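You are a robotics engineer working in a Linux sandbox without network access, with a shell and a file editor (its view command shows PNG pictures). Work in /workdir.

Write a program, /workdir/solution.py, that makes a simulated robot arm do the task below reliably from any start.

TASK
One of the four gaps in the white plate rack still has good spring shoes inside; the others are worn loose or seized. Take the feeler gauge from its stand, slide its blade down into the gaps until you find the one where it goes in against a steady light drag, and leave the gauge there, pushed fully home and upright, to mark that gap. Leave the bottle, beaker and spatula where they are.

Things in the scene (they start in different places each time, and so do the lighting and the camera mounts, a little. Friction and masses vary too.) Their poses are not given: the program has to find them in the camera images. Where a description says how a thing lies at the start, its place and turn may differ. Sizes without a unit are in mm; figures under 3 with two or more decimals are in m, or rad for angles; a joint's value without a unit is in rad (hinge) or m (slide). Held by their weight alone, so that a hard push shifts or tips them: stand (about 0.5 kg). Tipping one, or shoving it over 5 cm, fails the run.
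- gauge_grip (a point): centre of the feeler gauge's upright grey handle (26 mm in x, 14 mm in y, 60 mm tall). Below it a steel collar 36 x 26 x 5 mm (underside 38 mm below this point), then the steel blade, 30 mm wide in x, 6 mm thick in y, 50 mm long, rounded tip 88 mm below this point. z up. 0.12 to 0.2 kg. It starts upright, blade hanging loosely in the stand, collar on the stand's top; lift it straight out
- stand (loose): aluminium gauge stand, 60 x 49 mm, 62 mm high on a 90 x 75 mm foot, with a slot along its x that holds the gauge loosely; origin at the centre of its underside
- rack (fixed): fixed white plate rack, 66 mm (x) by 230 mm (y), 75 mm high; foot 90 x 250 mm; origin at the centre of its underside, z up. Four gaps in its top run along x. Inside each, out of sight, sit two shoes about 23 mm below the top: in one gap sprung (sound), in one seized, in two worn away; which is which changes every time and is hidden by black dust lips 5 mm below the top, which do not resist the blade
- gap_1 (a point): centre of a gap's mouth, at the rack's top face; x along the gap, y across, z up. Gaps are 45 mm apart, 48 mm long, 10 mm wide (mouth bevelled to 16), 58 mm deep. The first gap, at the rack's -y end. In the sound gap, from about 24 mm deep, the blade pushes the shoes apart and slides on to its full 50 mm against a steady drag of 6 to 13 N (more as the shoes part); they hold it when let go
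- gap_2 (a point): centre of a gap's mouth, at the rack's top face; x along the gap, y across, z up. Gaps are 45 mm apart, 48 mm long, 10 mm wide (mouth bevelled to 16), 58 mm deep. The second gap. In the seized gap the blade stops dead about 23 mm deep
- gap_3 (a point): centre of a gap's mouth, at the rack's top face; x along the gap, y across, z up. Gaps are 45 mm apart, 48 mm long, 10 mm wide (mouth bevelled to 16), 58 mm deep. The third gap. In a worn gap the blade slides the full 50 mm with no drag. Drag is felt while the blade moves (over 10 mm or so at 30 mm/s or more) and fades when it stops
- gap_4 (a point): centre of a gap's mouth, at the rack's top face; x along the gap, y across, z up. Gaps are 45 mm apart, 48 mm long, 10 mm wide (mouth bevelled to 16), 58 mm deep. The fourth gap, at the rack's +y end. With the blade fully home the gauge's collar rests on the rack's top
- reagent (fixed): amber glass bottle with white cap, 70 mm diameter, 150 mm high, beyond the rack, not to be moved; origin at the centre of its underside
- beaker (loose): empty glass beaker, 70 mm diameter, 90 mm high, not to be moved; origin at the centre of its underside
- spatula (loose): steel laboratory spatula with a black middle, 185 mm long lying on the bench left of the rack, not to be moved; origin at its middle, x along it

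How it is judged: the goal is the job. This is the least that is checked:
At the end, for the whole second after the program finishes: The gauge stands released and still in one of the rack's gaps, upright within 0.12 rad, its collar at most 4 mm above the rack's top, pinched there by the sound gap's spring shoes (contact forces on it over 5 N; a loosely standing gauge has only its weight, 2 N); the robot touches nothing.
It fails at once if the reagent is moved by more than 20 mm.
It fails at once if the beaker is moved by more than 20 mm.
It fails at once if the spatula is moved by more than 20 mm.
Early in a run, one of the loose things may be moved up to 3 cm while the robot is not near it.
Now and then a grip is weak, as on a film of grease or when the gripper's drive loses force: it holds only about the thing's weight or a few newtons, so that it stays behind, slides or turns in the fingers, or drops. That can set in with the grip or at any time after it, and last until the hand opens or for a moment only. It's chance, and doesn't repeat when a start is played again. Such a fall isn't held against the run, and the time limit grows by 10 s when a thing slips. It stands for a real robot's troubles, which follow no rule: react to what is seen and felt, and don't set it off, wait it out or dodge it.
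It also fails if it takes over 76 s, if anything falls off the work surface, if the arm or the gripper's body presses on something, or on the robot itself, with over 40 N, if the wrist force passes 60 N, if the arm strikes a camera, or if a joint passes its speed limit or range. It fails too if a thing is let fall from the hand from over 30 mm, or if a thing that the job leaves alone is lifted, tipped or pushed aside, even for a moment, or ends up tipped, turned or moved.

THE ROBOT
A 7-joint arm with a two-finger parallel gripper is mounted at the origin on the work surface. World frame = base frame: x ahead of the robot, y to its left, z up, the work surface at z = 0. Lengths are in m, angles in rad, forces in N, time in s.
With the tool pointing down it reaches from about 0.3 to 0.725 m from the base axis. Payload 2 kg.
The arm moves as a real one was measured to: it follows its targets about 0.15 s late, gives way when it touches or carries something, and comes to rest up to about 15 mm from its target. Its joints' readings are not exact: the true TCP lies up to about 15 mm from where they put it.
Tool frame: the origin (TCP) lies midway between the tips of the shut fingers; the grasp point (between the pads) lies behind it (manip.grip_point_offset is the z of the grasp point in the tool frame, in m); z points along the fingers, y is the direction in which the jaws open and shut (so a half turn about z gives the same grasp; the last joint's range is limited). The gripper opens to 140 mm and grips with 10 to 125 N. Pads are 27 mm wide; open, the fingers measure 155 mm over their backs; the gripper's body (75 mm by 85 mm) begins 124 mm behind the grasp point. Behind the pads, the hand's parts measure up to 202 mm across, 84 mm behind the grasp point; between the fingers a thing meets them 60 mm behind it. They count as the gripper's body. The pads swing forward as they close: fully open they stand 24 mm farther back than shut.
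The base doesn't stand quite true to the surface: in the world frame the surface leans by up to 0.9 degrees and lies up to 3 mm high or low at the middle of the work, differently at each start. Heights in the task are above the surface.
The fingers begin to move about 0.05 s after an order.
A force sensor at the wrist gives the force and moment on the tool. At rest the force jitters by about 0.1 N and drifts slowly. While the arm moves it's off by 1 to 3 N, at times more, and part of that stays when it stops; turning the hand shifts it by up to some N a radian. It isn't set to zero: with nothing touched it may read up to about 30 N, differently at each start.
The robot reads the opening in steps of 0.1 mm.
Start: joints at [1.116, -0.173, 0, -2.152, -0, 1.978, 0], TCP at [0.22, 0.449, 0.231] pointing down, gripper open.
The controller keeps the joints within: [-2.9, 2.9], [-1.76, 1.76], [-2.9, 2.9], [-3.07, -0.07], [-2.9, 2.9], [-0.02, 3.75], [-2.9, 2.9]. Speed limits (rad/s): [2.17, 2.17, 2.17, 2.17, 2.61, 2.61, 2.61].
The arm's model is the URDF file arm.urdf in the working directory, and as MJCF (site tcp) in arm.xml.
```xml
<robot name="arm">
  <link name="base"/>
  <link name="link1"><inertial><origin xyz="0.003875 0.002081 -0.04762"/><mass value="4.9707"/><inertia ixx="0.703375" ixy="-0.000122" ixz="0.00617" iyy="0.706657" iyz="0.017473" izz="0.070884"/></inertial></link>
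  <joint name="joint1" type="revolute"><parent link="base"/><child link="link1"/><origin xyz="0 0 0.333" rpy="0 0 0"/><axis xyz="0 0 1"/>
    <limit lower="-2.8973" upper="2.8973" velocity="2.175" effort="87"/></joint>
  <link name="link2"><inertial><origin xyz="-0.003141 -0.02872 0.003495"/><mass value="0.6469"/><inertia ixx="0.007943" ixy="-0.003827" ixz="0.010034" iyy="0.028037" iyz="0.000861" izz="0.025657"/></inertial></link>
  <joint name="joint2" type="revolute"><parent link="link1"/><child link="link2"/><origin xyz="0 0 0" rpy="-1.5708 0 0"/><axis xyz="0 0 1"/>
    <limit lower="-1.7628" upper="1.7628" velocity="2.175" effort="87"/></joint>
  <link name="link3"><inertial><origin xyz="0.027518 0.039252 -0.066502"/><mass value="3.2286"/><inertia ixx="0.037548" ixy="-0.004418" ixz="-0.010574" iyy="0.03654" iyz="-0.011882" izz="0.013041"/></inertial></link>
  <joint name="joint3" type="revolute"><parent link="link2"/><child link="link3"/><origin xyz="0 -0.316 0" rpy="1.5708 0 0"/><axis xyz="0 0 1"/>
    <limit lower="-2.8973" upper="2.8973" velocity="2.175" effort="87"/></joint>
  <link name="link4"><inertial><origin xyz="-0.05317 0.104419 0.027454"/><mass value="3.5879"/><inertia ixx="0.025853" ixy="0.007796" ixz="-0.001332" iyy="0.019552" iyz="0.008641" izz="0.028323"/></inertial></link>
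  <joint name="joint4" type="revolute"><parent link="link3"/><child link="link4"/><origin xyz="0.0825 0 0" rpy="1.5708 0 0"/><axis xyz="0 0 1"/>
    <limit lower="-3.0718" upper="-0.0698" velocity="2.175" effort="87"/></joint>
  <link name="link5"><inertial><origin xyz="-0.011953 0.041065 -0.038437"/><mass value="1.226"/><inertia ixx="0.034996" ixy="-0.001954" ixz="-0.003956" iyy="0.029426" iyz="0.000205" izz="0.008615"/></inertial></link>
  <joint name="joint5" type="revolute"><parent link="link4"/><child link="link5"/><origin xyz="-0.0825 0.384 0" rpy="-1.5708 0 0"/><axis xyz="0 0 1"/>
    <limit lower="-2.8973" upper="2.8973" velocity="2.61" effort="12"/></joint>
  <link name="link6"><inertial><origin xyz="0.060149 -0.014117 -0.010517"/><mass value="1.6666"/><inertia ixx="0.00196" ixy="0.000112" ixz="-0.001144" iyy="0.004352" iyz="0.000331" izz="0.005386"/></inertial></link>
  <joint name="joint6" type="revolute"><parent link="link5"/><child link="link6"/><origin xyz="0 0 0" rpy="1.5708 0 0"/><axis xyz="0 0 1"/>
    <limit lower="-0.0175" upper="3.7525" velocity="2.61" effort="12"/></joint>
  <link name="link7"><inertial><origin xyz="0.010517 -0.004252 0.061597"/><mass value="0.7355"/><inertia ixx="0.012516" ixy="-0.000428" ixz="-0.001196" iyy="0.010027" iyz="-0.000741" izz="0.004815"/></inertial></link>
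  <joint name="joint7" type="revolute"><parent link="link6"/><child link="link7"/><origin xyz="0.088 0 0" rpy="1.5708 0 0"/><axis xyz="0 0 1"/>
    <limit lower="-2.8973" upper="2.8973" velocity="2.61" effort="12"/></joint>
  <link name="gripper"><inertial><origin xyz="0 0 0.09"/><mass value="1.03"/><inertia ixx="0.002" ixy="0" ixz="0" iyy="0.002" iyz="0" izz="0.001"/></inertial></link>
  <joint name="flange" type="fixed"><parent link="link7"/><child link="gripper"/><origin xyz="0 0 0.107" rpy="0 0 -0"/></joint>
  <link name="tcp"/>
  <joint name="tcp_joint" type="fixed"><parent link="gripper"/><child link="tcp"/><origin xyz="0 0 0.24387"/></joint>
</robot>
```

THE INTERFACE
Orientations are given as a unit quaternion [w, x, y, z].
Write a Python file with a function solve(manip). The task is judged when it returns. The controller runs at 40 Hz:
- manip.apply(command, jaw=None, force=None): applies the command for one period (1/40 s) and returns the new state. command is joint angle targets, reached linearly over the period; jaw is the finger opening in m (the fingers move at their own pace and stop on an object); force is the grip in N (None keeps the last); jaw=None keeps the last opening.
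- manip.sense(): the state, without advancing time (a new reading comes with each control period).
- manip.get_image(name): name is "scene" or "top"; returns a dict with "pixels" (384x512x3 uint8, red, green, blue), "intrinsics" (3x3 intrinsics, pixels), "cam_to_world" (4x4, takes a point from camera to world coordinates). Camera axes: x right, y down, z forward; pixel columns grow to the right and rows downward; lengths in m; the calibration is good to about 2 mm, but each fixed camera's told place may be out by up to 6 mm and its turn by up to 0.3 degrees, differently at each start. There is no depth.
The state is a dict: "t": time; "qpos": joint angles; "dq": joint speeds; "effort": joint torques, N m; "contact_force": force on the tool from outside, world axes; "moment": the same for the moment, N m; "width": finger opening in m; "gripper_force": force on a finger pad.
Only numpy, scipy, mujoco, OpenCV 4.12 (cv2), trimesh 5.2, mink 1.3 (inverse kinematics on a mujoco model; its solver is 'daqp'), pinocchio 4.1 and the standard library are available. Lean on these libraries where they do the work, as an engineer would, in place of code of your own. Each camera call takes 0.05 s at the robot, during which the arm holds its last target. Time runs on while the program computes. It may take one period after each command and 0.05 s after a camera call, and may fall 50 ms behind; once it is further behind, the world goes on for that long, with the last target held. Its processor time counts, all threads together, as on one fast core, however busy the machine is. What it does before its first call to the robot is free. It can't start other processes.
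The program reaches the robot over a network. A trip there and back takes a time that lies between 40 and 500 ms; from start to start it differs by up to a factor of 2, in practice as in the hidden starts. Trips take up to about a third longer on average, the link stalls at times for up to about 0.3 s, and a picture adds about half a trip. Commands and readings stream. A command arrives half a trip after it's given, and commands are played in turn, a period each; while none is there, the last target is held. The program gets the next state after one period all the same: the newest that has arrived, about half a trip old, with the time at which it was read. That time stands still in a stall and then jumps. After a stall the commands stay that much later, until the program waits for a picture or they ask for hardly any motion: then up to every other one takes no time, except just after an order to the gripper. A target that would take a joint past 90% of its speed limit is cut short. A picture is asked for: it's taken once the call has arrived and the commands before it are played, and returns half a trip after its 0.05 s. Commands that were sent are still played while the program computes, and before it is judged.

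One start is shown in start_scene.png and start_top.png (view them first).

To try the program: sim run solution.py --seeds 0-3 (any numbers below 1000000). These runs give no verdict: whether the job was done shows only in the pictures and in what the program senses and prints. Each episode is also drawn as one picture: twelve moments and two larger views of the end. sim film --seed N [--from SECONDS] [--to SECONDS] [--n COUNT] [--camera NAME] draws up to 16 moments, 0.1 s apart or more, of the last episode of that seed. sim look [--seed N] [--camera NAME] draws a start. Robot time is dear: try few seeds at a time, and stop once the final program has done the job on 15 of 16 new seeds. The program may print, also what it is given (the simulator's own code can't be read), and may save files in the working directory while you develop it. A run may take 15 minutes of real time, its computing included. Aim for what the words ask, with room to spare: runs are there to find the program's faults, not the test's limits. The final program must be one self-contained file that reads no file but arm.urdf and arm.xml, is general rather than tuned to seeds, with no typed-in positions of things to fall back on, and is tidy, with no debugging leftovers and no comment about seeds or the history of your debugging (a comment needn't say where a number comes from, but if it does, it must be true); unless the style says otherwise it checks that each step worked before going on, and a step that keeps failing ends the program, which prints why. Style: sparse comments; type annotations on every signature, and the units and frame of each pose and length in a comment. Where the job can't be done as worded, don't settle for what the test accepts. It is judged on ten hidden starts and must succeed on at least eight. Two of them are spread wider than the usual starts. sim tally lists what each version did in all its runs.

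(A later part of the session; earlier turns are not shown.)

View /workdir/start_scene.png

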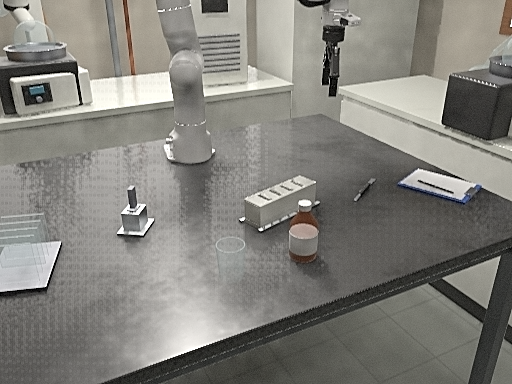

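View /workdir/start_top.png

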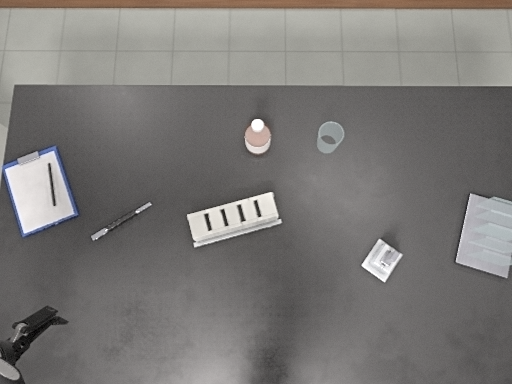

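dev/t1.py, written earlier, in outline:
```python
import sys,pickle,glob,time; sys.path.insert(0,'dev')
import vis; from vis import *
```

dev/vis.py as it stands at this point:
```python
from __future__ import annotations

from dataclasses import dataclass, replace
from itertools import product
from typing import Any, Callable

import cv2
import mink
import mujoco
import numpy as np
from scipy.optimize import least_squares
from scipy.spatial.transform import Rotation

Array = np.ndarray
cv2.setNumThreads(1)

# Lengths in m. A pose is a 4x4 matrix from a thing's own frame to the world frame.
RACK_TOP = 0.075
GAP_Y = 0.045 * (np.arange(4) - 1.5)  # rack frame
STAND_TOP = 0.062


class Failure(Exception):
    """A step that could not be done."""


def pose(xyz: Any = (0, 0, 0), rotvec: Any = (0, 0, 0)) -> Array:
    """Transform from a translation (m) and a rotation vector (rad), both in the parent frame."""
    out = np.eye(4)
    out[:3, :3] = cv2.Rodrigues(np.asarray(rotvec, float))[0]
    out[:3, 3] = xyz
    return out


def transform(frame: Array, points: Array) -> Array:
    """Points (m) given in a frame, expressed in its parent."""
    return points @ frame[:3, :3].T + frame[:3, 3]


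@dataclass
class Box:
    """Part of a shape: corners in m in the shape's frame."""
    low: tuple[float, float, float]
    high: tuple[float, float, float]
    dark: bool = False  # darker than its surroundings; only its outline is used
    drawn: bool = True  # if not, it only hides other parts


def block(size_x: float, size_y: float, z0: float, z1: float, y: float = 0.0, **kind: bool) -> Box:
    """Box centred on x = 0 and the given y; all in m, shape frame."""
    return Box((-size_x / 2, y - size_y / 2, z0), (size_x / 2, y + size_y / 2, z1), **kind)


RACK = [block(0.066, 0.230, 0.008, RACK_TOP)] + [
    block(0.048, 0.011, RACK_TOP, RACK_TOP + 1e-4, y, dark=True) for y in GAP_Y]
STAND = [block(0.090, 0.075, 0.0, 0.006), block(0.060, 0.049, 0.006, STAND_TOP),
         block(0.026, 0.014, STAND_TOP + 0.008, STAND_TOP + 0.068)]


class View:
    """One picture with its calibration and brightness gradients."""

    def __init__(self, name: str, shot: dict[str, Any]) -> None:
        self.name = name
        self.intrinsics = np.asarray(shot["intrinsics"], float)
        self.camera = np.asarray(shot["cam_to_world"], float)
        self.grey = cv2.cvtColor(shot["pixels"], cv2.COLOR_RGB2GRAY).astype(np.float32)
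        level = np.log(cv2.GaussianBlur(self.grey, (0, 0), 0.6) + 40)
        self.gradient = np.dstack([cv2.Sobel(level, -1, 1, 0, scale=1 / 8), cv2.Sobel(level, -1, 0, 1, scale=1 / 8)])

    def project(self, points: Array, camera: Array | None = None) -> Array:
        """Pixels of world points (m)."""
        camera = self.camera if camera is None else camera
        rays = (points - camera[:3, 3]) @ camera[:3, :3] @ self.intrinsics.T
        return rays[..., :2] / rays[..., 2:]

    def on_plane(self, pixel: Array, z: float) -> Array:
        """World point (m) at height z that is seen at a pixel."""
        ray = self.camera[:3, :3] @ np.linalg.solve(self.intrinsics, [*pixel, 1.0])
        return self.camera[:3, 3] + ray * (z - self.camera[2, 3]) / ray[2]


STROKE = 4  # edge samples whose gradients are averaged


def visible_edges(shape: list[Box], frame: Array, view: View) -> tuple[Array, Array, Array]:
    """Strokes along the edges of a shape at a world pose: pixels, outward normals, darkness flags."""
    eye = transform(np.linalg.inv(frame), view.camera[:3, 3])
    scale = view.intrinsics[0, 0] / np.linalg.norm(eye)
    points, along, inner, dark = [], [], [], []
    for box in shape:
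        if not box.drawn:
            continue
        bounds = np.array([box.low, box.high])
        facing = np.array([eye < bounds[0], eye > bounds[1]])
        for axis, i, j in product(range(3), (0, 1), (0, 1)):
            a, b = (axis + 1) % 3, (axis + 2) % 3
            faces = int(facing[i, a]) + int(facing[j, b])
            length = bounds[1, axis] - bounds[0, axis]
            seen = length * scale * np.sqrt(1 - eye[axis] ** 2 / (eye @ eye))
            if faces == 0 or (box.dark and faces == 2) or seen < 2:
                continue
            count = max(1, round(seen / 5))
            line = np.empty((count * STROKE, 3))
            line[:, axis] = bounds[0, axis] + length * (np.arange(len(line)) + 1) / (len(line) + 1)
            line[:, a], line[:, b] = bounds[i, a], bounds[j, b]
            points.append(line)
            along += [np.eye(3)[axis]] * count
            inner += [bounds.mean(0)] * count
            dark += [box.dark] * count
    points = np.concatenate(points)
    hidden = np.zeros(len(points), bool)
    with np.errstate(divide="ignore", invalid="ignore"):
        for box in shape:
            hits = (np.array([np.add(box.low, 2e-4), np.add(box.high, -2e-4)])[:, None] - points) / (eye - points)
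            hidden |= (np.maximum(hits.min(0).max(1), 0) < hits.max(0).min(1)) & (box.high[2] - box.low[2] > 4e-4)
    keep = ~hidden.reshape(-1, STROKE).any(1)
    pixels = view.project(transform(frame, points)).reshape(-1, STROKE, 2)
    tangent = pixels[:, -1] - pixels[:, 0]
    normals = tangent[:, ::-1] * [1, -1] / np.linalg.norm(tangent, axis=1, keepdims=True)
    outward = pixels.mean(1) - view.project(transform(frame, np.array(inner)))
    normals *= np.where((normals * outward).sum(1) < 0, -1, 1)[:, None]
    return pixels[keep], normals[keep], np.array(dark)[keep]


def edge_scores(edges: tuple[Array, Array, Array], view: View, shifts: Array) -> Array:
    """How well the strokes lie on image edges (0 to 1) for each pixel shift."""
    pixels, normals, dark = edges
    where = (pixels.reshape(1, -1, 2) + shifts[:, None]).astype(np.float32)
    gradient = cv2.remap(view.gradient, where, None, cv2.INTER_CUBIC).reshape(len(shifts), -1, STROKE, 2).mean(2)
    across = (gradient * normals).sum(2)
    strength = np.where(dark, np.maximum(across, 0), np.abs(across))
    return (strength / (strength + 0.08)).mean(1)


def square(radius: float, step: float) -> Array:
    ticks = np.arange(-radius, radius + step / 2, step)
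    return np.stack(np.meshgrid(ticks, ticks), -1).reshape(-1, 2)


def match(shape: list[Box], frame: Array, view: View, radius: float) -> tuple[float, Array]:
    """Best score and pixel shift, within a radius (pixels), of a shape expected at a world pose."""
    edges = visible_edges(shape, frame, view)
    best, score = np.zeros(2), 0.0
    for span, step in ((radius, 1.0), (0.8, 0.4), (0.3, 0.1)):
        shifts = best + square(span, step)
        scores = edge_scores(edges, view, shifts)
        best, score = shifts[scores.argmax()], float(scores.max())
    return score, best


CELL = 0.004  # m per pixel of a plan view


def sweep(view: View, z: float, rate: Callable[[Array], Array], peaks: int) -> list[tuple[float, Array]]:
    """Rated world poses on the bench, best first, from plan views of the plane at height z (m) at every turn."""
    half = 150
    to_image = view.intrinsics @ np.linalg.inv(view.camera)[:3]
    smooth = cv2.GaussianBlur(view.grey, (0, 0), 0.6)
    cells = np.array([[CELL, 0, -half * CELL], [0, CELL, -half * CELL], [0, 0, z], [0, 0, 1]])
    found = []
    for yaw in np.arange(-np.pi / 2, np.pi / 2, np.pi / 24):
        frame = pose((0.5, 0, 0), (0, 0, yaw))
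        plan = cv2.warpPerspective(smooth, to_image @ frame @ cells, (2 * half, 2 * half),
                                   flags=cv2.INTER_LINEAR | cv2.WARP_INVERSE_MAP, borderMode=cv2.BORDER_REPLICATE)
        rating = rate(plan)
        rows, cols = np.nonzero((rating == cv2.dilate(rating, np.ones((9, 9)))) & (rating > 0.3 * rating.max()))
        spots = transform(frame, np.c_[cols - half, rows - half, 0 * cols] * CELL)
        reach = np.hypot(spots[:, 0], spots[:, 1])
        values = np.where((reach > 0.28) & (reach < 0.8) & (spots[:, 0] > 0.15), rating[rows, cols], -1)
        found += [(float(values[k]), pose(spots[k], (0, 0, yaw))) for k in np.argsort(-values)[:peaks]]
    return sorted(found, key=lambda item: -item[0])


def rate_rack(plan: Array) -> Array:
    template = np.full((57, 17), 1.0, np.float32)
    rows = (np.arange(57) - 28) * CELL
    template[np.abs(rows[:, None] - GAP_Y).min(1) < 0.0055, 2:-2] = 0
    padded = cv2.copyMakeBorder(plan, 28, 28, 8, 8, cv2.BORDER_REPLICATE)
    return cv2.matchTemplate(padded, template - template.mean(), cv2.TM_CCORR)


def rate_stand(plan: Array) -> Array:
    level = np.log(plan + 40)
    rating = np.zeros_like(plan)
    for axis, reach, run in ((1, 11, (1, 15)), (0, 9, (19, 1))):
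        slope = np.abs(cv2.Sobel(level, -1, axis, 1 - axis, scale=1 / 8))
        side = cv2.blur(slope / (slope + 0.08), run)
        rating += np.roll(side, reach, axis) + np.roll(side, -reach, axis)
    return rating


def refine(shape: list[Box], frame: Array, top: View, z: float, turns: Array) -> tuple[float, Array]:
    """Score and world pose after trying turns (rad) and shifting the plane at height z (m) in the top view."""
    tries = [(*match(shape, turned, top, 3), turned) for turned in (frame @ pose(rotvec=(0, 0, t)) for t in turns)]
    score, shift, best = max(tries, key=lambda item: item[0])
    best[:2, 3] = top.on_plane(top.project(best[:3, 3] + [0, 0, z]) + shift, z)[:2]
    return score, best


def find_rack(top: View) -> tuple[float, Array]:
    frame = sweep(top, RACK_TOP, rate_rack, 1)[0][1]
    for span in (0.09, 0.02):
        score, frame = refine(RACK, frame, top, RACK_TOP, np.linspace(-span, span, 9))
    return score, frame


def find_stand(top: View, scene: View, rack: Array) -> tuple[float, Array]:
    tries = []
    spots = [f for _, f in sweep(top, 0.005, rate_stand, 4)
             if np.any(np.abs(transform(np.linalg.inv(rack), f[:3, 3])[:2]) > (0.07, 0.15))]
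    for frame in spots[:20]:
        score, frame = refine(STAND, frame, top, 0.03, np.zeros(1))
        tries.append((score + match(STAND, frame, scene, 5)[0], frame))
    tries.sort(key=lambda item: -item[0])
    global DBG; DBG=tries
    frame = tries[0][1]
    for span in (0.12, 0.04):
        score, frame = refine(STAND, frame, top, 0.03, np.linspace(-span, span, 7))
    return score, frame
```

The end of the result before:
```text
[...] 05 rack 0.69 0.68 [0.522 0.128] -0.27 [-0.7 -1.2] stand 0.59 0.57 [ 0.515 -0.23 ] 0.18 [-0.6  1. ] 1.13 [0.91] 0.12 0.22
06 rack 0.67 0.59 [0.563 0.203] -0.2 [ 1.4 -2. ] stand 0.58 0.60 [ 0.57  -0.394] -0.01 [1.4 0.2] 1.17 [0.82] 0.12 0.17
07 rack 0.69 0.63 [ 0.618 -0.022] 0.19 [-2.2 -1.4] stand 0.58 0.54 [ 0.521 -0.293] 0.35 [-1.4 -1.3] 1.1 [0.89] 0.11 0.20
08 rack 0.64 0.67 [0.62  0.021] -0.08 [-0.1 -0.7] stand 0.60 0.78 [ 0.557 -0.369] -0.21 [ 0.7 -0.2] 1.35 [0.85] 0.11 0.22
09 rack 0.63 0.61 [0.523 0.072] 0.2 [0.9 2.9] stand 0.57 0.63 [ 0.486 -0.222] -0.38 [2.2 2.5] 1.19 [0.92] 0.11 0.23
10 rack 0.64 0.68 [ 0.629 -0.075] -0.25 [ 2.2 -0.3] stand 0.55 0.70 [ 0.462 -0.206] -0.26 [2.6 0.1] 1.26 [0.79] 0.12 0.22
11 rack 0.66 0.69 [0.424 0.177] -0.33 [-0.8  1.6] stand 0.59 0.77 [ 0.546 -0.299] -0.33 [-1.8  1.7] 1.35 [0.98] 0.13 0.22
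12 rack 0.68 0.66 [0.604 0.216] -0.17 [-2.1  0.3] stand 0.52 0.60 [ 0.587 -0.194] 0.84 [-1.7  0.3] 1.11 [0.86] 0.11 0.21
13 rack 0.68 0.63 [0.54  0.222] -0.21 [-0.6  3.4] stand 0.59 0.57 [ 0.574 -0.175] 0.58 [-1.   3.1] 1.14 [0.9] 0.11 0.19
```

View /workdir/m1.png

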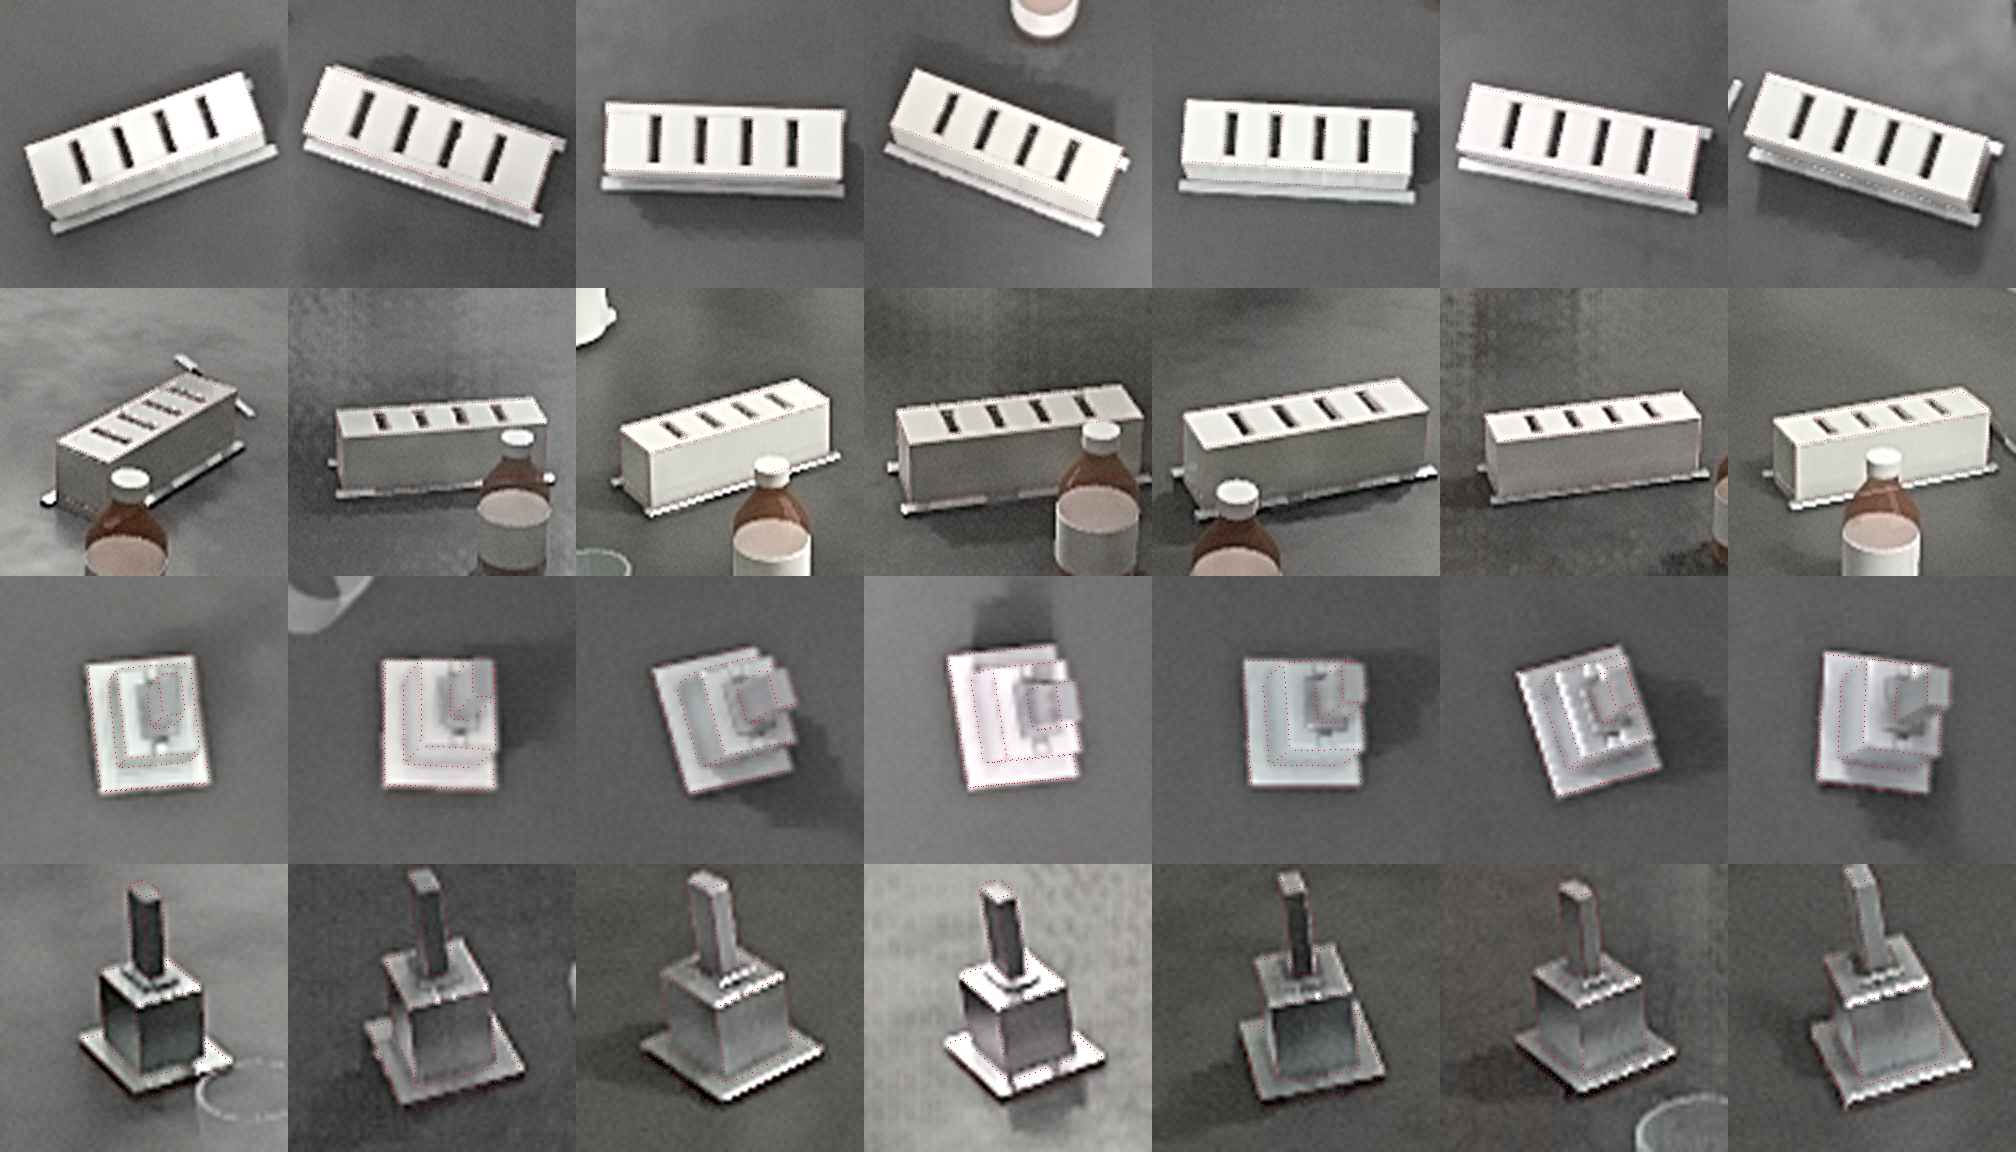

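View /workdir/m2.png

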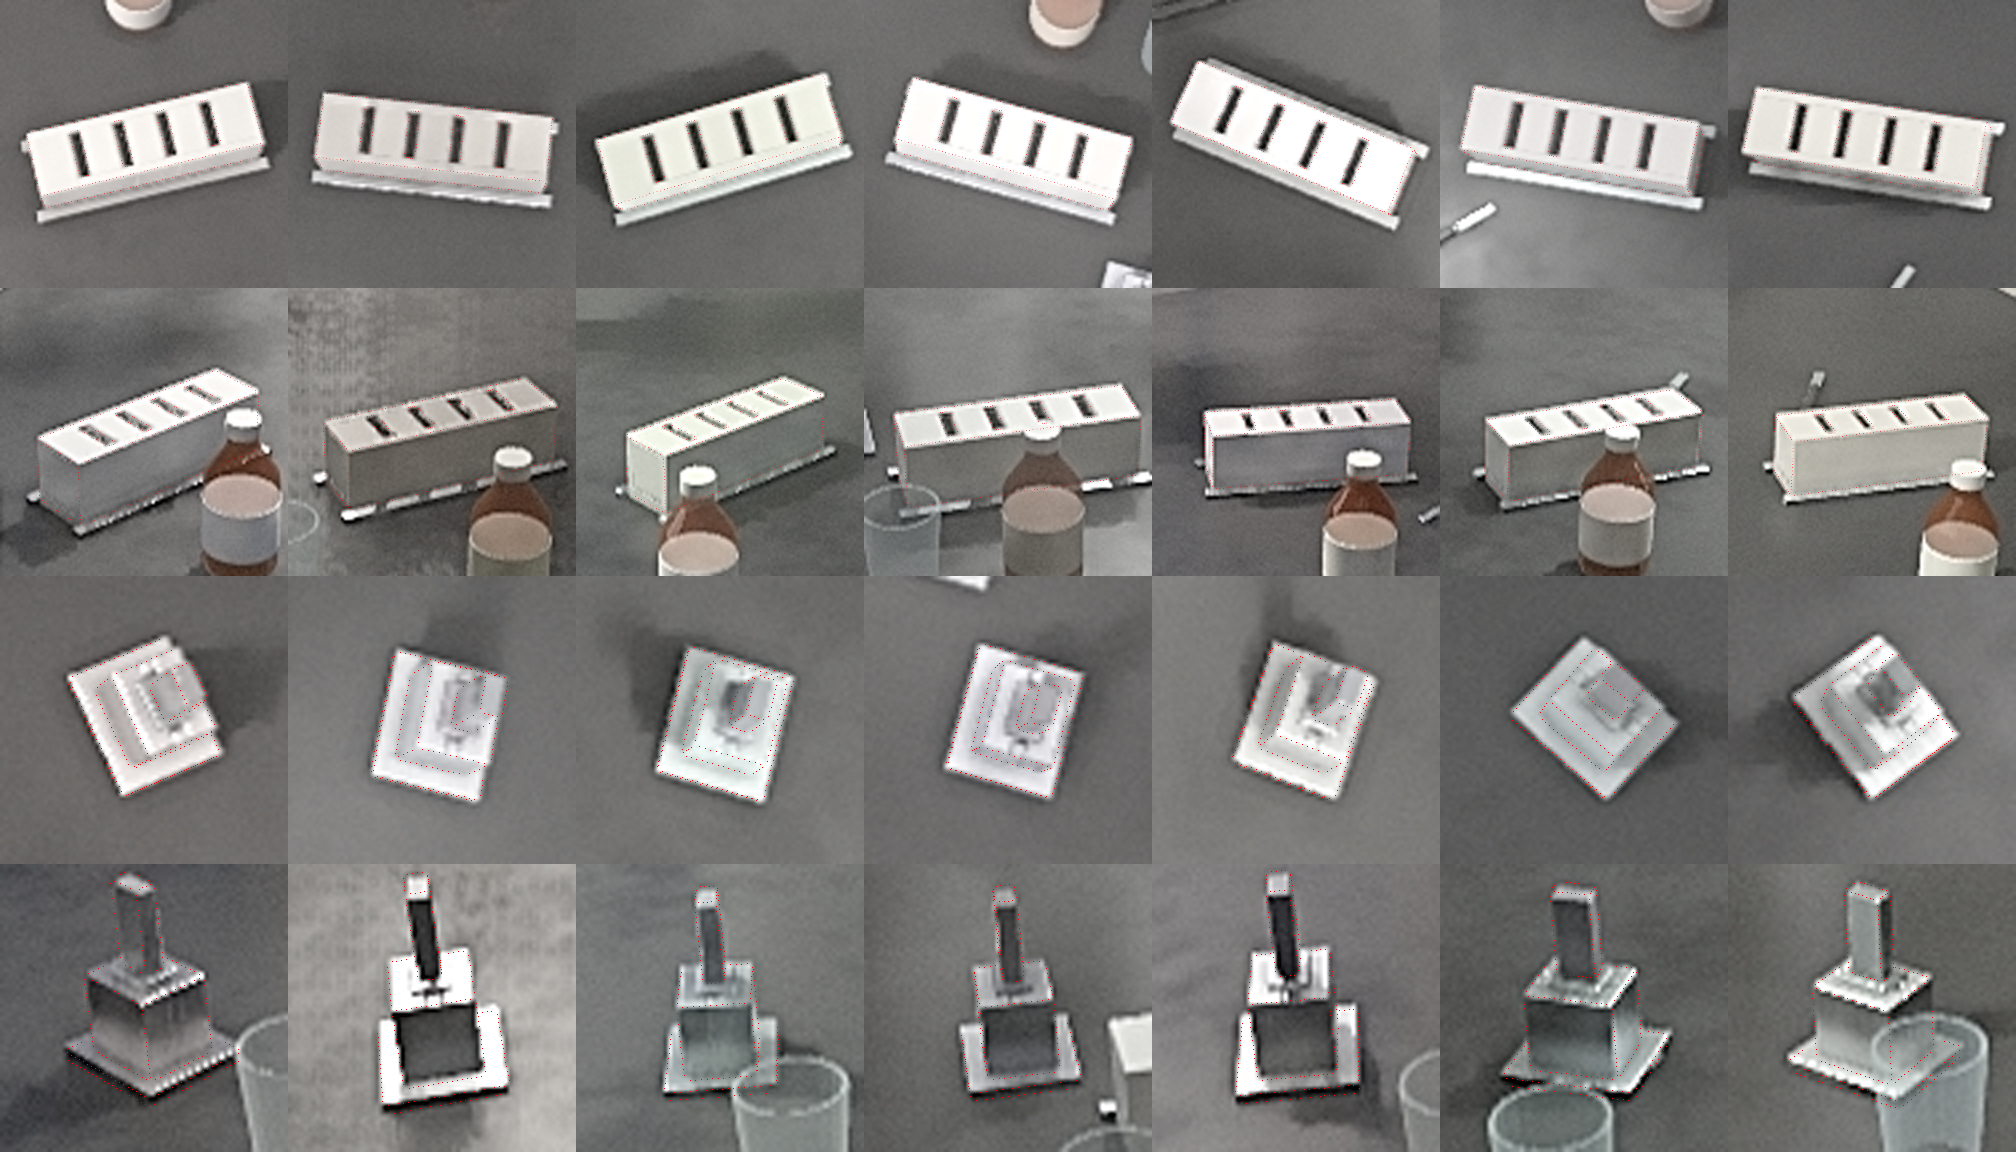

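```bash
cd /workdir; python - <<'E'
s=open('dev/vis.py').read()
s=s.replace("np.log(cv2.GaussianBlur(self.grey, (0, 0), 0.6) + 40)","cv2.GaussianBlur(self.grey, (0, 0), 0.6)").replace("(strength + 0.08)","(strength + 10)")
open('dev/vis.py','w').write(s)
E
cat > dev/arm.py <<'E'


RATE = 40
JOINT_GAIN = np.diag([40.0, 30, 50, 25, 35, 25, 10])  # N m/rad
FLANGE_GAIN = np.diag([750.0, 750, 750, 15, 15, 15])  # N/m and N m/rad


class Kinematics:
    def __init__(self) -> None:
        self.model = mujoco.MjModel.from_xml_path("arm.xml")
        self.data = mujoco.MjData(self.model)
        self.flange = self.model.body("gripper").id
        self.config = mink.Configuration(self.model)
        self.reach = mink.FrameTask("tcp", "site", position_cost=1.0, orientation_cost=0.3, lm_damping=0.1)
        self.elbow = mink.PostureTask(self.model, cost=np.array([0, 0, 0.01, 0, 0, 0, 0]))
        self.elbow.set_target(np.zeros(7))
        self.limits = [mink.ConfigurationLimit(self.model, min_distance_from_limits=0.08)]

    def tool(self, q: Array) -> Array:
        """World pose of the TCP."""
        self.data.qpos[:] = q
        mujoco.mj_kinematics(self.model, self.data)
        out = np.eye(4)
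        out[:3, :3], out[:3, 3] = self.data.site_xmat[0].reshape(3, 3), self.data.site_xpos[0]
        return out

    def stiffness(self, q: Array) -> Array:
        """Joint torque per target error, N m/rad."""
        self.tool(q)
        mujoco.mj_comPos(self.model, self.data)
        jacobian = np.zeros((6, 7))
        mujoco.mj_jacBody(self.model, self.data, jacobian[:3], jacobian[3:], self.flange)
        return JOINT_GAIN + jacobian.T @ FLANGE_GAIN @ jacobian

    def joints(self, target: Array, seed: Array) -> Array:
        """Joint angles near the seed that put the TCP at a world pose."""
        self.config.update(seed)
        self.reach.set_target(mink.SE3.from_matrix(target))
        for _ in range(60):
            step = mink.solve_ik(self.config, [self.reach, self.elbow], 1.0, "daqp", damping=1e-6, limits=self.limits)
            self.config.integrate_inplace(step, 1.0)
            if np.abs(step).max() < 1e-3:
                break
        if np.abs(self.reach.compute_error(self.config)).max() > 2e-3:
            raise Failure(f"the hand cannot reach {target[:3, 3].round(3)}")
        return self.config.q.copy()


DOWN = pose(rotvec=(np.pi, 0, 0))
E
cat dev/vis.py dev/arm.py > dev/p2.py; cat >> dev/p2.py <<'E'
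import pickle,time
np.set_printoptions(precision=1,suppress=True,linewidth=180)
def solve(manip):
    kin=Kinematics(); log=[]; ims=[]
    Fc=np.array([.7,.9,.6,.9,.6,.85,.5]); bias=np.array([0,-1.2,0,.9,0,0,0]); sg=np.zeros(7)
    q=manip.sense()['qpos'].copy()
    def ap(qn,jaw):
        nonlocal q,sg
        sg=np.clip(sg+(qn-q)/.002,-1,1); q=qn
        c=q+np.linalg.solve(kin.stiffness(q),bias+Fc*sg)
        log.append((c,manip.apply(c,jaw),q.copy()))
    def snap(tag):
        ims.append((tag,manip.get_image('top'),manip.get_image('scene'),manip.sense()))
    def go(p,yaw,lean,T,jaw=None,hold=.7,pic=True):
        F=pose(p,(*lean,0))@pose(rotvec=(0,0,yaw))@DOWN
        t=time.process_time(); q0=q.copy(); q1=kin.joints(F,q); t=time.process_time()-t
        T=max(T,np.abs(q1-q0).max()*1.875/1.6); n=int(T*40)
        for i in range(1,n+1):
            u=i/n; ap(q0+(q1-q0)*(10*u**3-15*u**4+6*u**5),jaw)
        for i in range(int(hold*40)): ap(q,jaw)
        if pic: snap(str((p,yaw,lean)))
        s=manip.sense(); print(p,(kin.tool(s['qpos'])[:3,3]-p)*1e3,(s['qpos']-q)*1e3,s['contact_force'],'%.3f'%t,sg,q)
    snap('start')
    go([.55,.10,.22],1.57,(-.6,0),1.8,0.,.3)
    go([.55,.10,.22],.8,(-.5,-.35),1.,0.,.3)
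    go([.58,-.05,.22],0,(0,-.75),1.,0.,.3)
    go([.55,-.25,.22],-1.57,(.5,0),1.5,0.,.3)
    go([.55,-.25,.22],-.8,(.45,-.3),1.,0.,.3)
    go([.55,-.25,.22],0,(.5,0),1.,0.,.3)
    go([.5,-.16,.17],0,(0,0),1.,0.0,.3)
    go([.5,-.16,.17],0,(0,0),.3,0.04,.5)
    go([.62,.17,.19],.3,(0,0),1.5,0.014,.3)
    for d in [(0,0,-.04),(0,0,0),(0,.045,0),(0.003,.045,0),(0.003,.042,0)]:
        go(np.array([.62,.17,.19])+d,.3,(0,0),.6,hold=.7,pic=False)
    pickle.dump((log,ims),open('/workdir/dev/probe2.pkl','wb'))
E
sim run dev/p2.py --seeds 1; python -c "
import pickle,cv2,numpy as np
log,ims=pickle.load(open('dev/probe2.pkl','rb'))
r=[np.hstack([a['pixels'],b['pixels']]) for t,a,b,s in ims[1:]]
cv2.imwrite('m1.png',np.vstack([np.hstack(r[i:i+2]) for i in (0,2,4)])[...,::-1])"
```

View /workdir/m1.png

```text
seed 1: ran (27.73 s)
  peaks (forces smoothed over 0.04 s; joint_speed as a share of its limit): {'wrist_N': 2.54, 'joint_speed': 0.67}
  printed:
    [0.55, 0.1, 0.22] [-0.5  2.  -1.9] [ 3.3  0.2 -5.4 -0.8  9.5  5.2 -5.7] [ 1.2 -7.4 -3.9] 0.000 [-1.  1. -0.  1. -1. -1. -1.] [ 0.5  0.3 -0.  -1.7 -0.5  1.7 -0.9]
    [0.55, 0.1, 0.22] [-1.7  1.3 -0.3] [ 2.4 -4.  -1.6 -3.4  6.1  1.7  0.1] [ 1.2 -8.  -3.2] 0.002 [-0.5 -1.  -0.  -1.  -1.   1.   1. ] [ 0.5 -0.1 -0.  -2.2 -0.7  2.1  0.1]
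    [0.58, -0.05, 0.22] [-2.4 -0.5 -0.4] [  1.4  -8.   -7.6  -3.8  -3.6 -10.7  -9.6] [ 0.3 -8.4 -3.9] 0.000 [-1. -1. -0. -1.  1.  1. -1.] [ 0.  -0.3 -0.  -2.7  0.7  3.2 -0.7]
    [0.55, -0.25, 0.22] [ 0.  -2.2 -0.8] [ 2.3 -0.4 -4.9 -1.5 -0.3  4.4 -5.6] [ 0.8 -7.8 -3.8] 0.000 [-1.  1. -0.  1. -1. -1.  1.] [-0.7  0.5 -0.  -1.4  0.4  1.5  0.9]
    [0.55, -0.25, 0.22] [-1.8 -2.6 -1.2] [ 1.3  2.1 -4.3  2.3 -5.9 -1.4 -7.2] [ 0.7 -8.4 -3.7] 0.002 [-1. -1. -0. -1.  1.  1. -1.] [-0.7  0.2  0.  -1.9  0.6  1.9 -0.1]
    [0.55, -0.25, 0.22] [ 1.  -0.9 -0.3] [ 1.   0.4 -2.8 -0.6  3.2  3.5 -8. ] [ 0.6 -8.  -4.1] 0.002 [ 1.  1. -0.  1. -1. -1. -1.] [-0.7  0.5  0.  -1.4  0.4  1.5 -0.7]
    [0.5, -0.16, 0.17] [-1.8  1.6  1.8] [ -1.1 -11.1   1.8  -8.9   2.6   1.    2.9] [ 0.3 -8.1 -4. ] 0.000 [ 1. -1. -0. -1. -1.  1.  1.] [-0.3 -0.   0.  -2.2 -0.   2.1 -0.3]
    [0.5, -0.16, 0.17] [-1.7  1.6  1.8] [ -1.2 -11.1   1.8  -8.9   2.6   1.1   2.9] [ 0.3 -8.1 -3.5] 0.000 [ 1. -1. -0. -1. -1.  1.  1.] [-0.3 -0.   0.  -2.2 -0.   2.1 -0.3]
    [0.62, 0.17, 0.19] [ 0.3  1.3 -0.5] [-5.6 -0.   7.1 -2.   0.5  4.2  5.1] [ 1.1 -8.3 -4.1] 0.000 [ 1.  1. -0.  1. -1. -1.  1.] [ 0.3  0.3  0.  -1.7 -0.   2.  -0. ]
    [0.6 0.2 0.1] [ 1.1  1.6 -4.3] [-5.6  9.2  7.1  2.3  0.5  6.1  5.1] [ 0.8 -8.4 -3.6] 0.000 [ 1.  1. -0. -1. -1.  1.  1.] [ 0.3  0.3  0.  -1.7 -0.   2.1 -0. ]
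    [0.6 0.2 0.2] [-0.2  1.1  1.9] [-5.6 -3.3  7.  -0.4  0.5 -0.6  5.1] [ 1.  -8.5 -3.7] 0.000 [ 1. -1. -0.  1. -1. -1.  1.] [ 0.3  0.3  0.  -1.7 -0.   2.  -0. ]
    [0.6 0.2 0.2] [ 0.3  1.3 -0.5] [ 1.1 -0.2  0.6 -2.   0.1  4.4  1.7] [ 1.  -8.1 -3.5] 0.000 [ 1.  1. -0.  1. -1. -1.  1.] [ 0.3  0.3  0.  -1.6 -0.   1.9  0. ]
    [0.6 0.2 0.2] [-0.2  2.2 -0.3] [ 2.6 -1.2  0.6 -3.3  0.1  4.9  3.2] [ 1.  -8.1 -3.9] 0.001 [ 0.3  1.  -0.   1.  -1.  -1.   0.3] [ 0.3  0.3 -0.  -1.6 -0.   1.9  0. ]
    [0.6 0.2 0.2] [ 1.3  0.3 -0.5] [-0.9  2.   0.6  1.1  0.1  3.3 -3.1] [ 1.1 -8.1 -3.7] 0.000 [-1.  -0.6 -0.  -1.  -1.  -0.2 -1. ] [ 0.3  0.3 -0.  -1.6 -0.   1.9  0. ]
seed 1 drawn, picture: /workdir/pics/film_16_1.png
1 run
```

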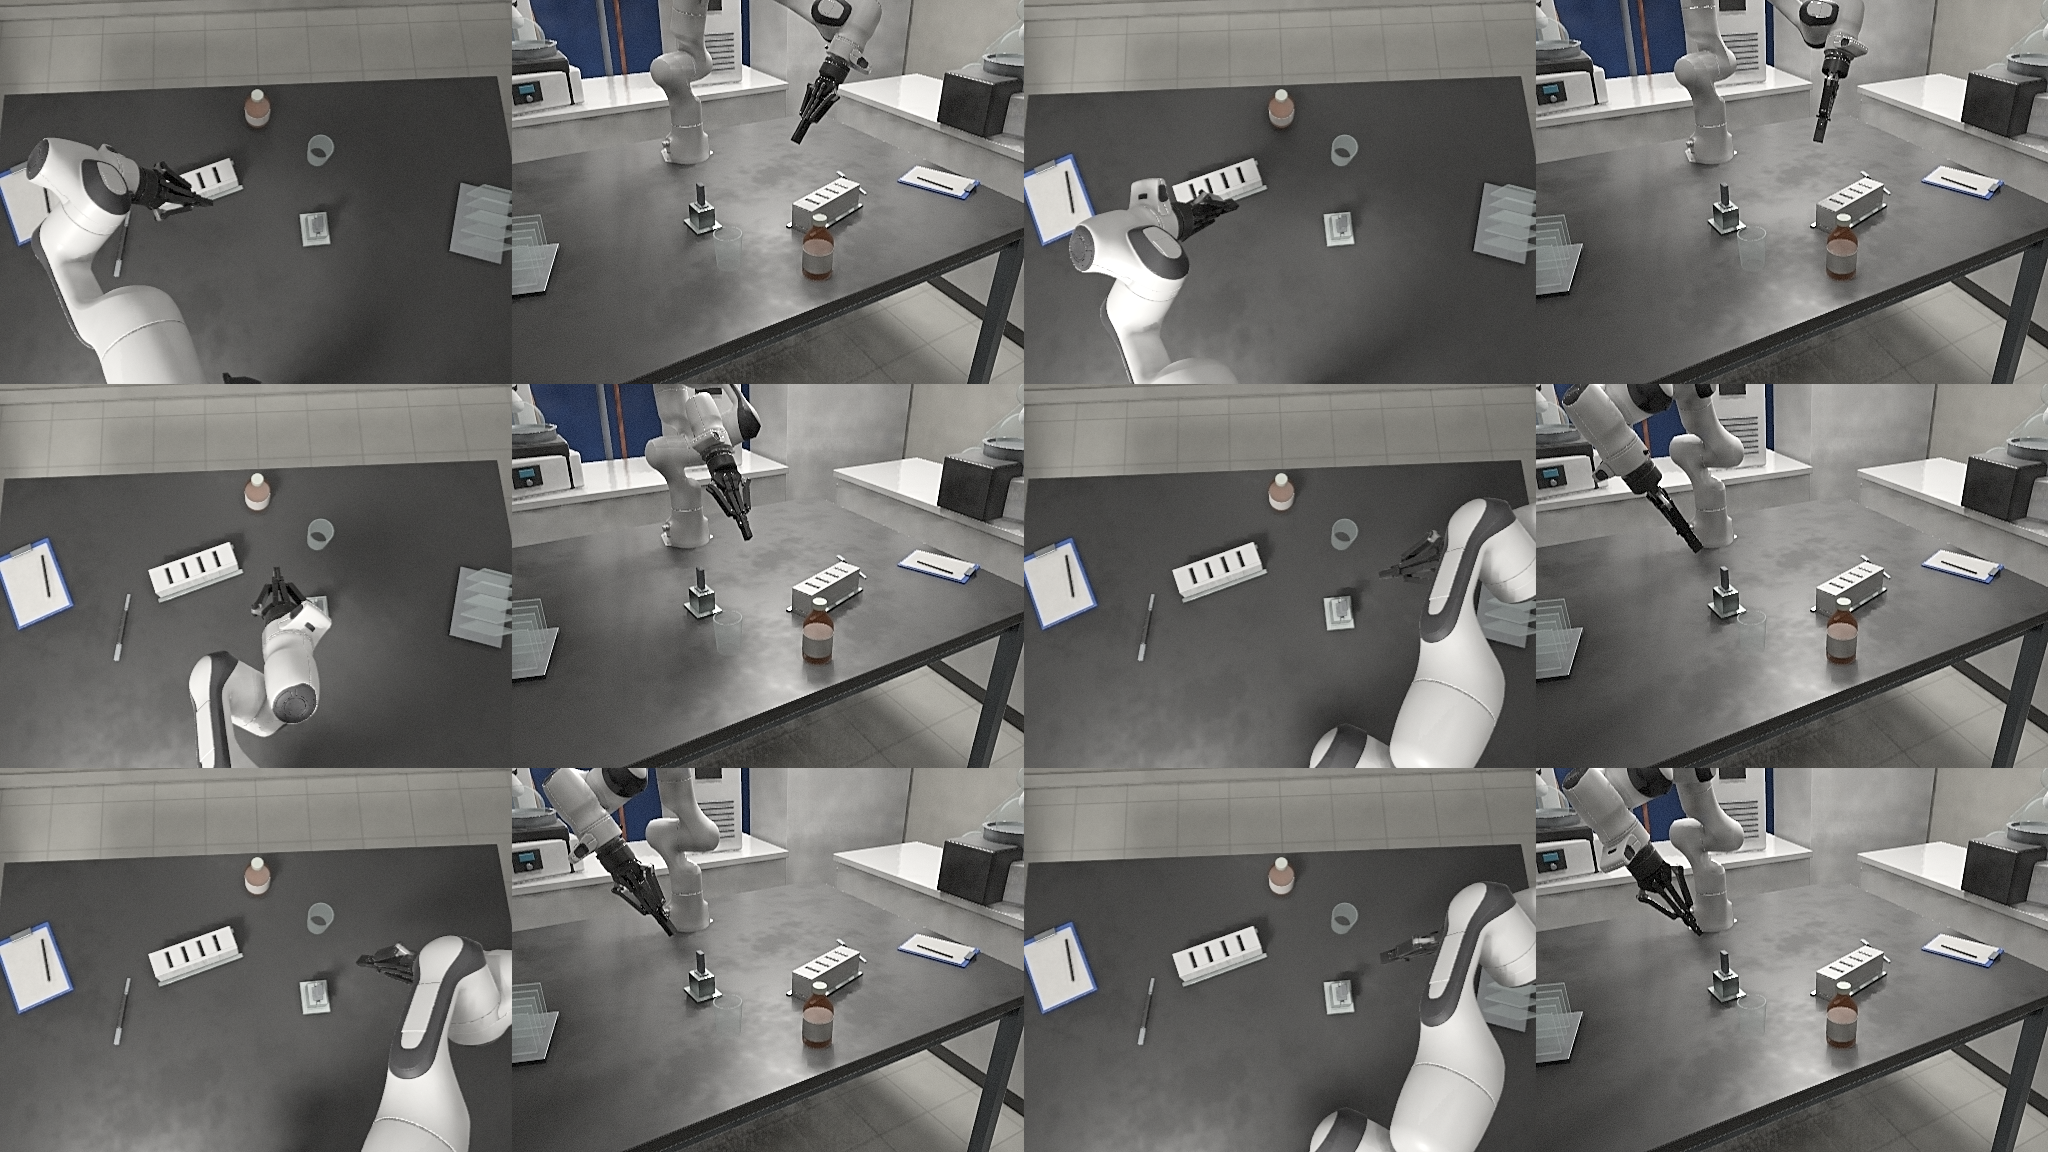

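```bash
cd /workdir; cat > dev/t2.py <<'E'
import sys,pickle,glob,time; sys.path.insert(0,'dev')
from p2 import *
from t1 import draw
kin=Kinematics()
def fingers(w,t1=.0075,t2=.012,l1=.032,l2=.066,wx=.027,dz=0):
    back=.1*(np.cos(.049)-np.sqrt(1-(w/.2-.049)**2))+dz
    if w<.002: return [block(wx,2*t1,-l1,-dz,dark=True),block(wx,2*t2,-l2,-l1,dark=True)]
    return [block(wx,t,-b-back,-a-back,s*(w+t)/2,dark=True) for s in (-1,1) for t,a,b in ((t1,0,l1),(t2,l1,l2))]
if __name__=='__main__':
  log,ims=pickle.load(open('dev/probe2.pkl','rb'))
  T=[];S=[]
  for k,(tag,a,b,s) in enumerate(ims):
    F=kin.tool(s['qpos']); sh=fingers(s['width'])
    for n,im,o in (('top',a,T),('scene',b,S)):
        if n=='top' and k>6: continue
        v=View(n,im); sc,d=match(sh,F,v,9); print(tag,n,'%.2f'%sc,d)
        im=dict(im); im['pixels']=(255*(im['pixels']/255.)**.7).astype(np.uint8)
        o.append(draw(im,v,sh,F,d,r=22,s=9))
  A=T[1:]+S[1:]; cv2.imwrite('m1.png',np.vstack([np.hstack(A[i:i+5]) for i in (0,5,10)]))
E
python dev/t2.py
```

View /workdir/m1.png

```text
start top 0.25 [-3.6  6. ]
start scene 0.68 [-0.4  0.9]
([0.55, 0.1, 0.22], 1.57, (-0.6, 0)) top 0.52 [-7.3  5.5]
([0.55, 0.1, 0.22], 1.57, (-0.6, 0)) scene 0.51 [1.7 1.9]
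([0.55, 0.1, 0.22], 0.8, (-0.5, -0.35)) top 0.49 [-7.2  5.8]
([0.55, 0.1, 0.22], 0.8, (-0.5, -0.35)) scene 0.63 [ 1.8 -1.9]
([0.58, -0.05, 0.22], 0, (0, -0.75)) top 0.32 [-3.3  7.3]
([0.58, -0.05, 0.22], 0, (0, -0.75)) scene 0.65 [-1.2  1.7]
([0.55, -0.25, 0.22], -1.57, (0.5, 0)) top 0.28 [ 4.7 -9.4]
([0.55, -0.25, 0.22], -1.57, (0.5, 0)) scene 0.61 [4.5 2.9]
([0.55, -0.25, 0.22], -0.8, (0.45, -0.3)) top 0.32 [-6.   0.1]
([0.55, -0.25, 0.22], -0.8, (0.45, -0.3)) scene 0.49 [2.6 1.1]
([0.55, -0.25, 0.22], 0, (0.5, 0)) top 0.27 [-2.8 -2.9]
([0.55, -0.25, 0.22], 0, (0.5, 0)) scene 0.57 [5.3 3.1]
([0.5, -0.16, 0.17], 0, (0, 0)) scene 0.62 [3.2 1.3]
([0.5, -0.16, 0.17], 0, (0, 0)) scene 0.67 [3.4 1.2]
([0.62, 0.17, 0.19], 0.3, (0, 0)) scene 0.45 [0.8 1.2]
```

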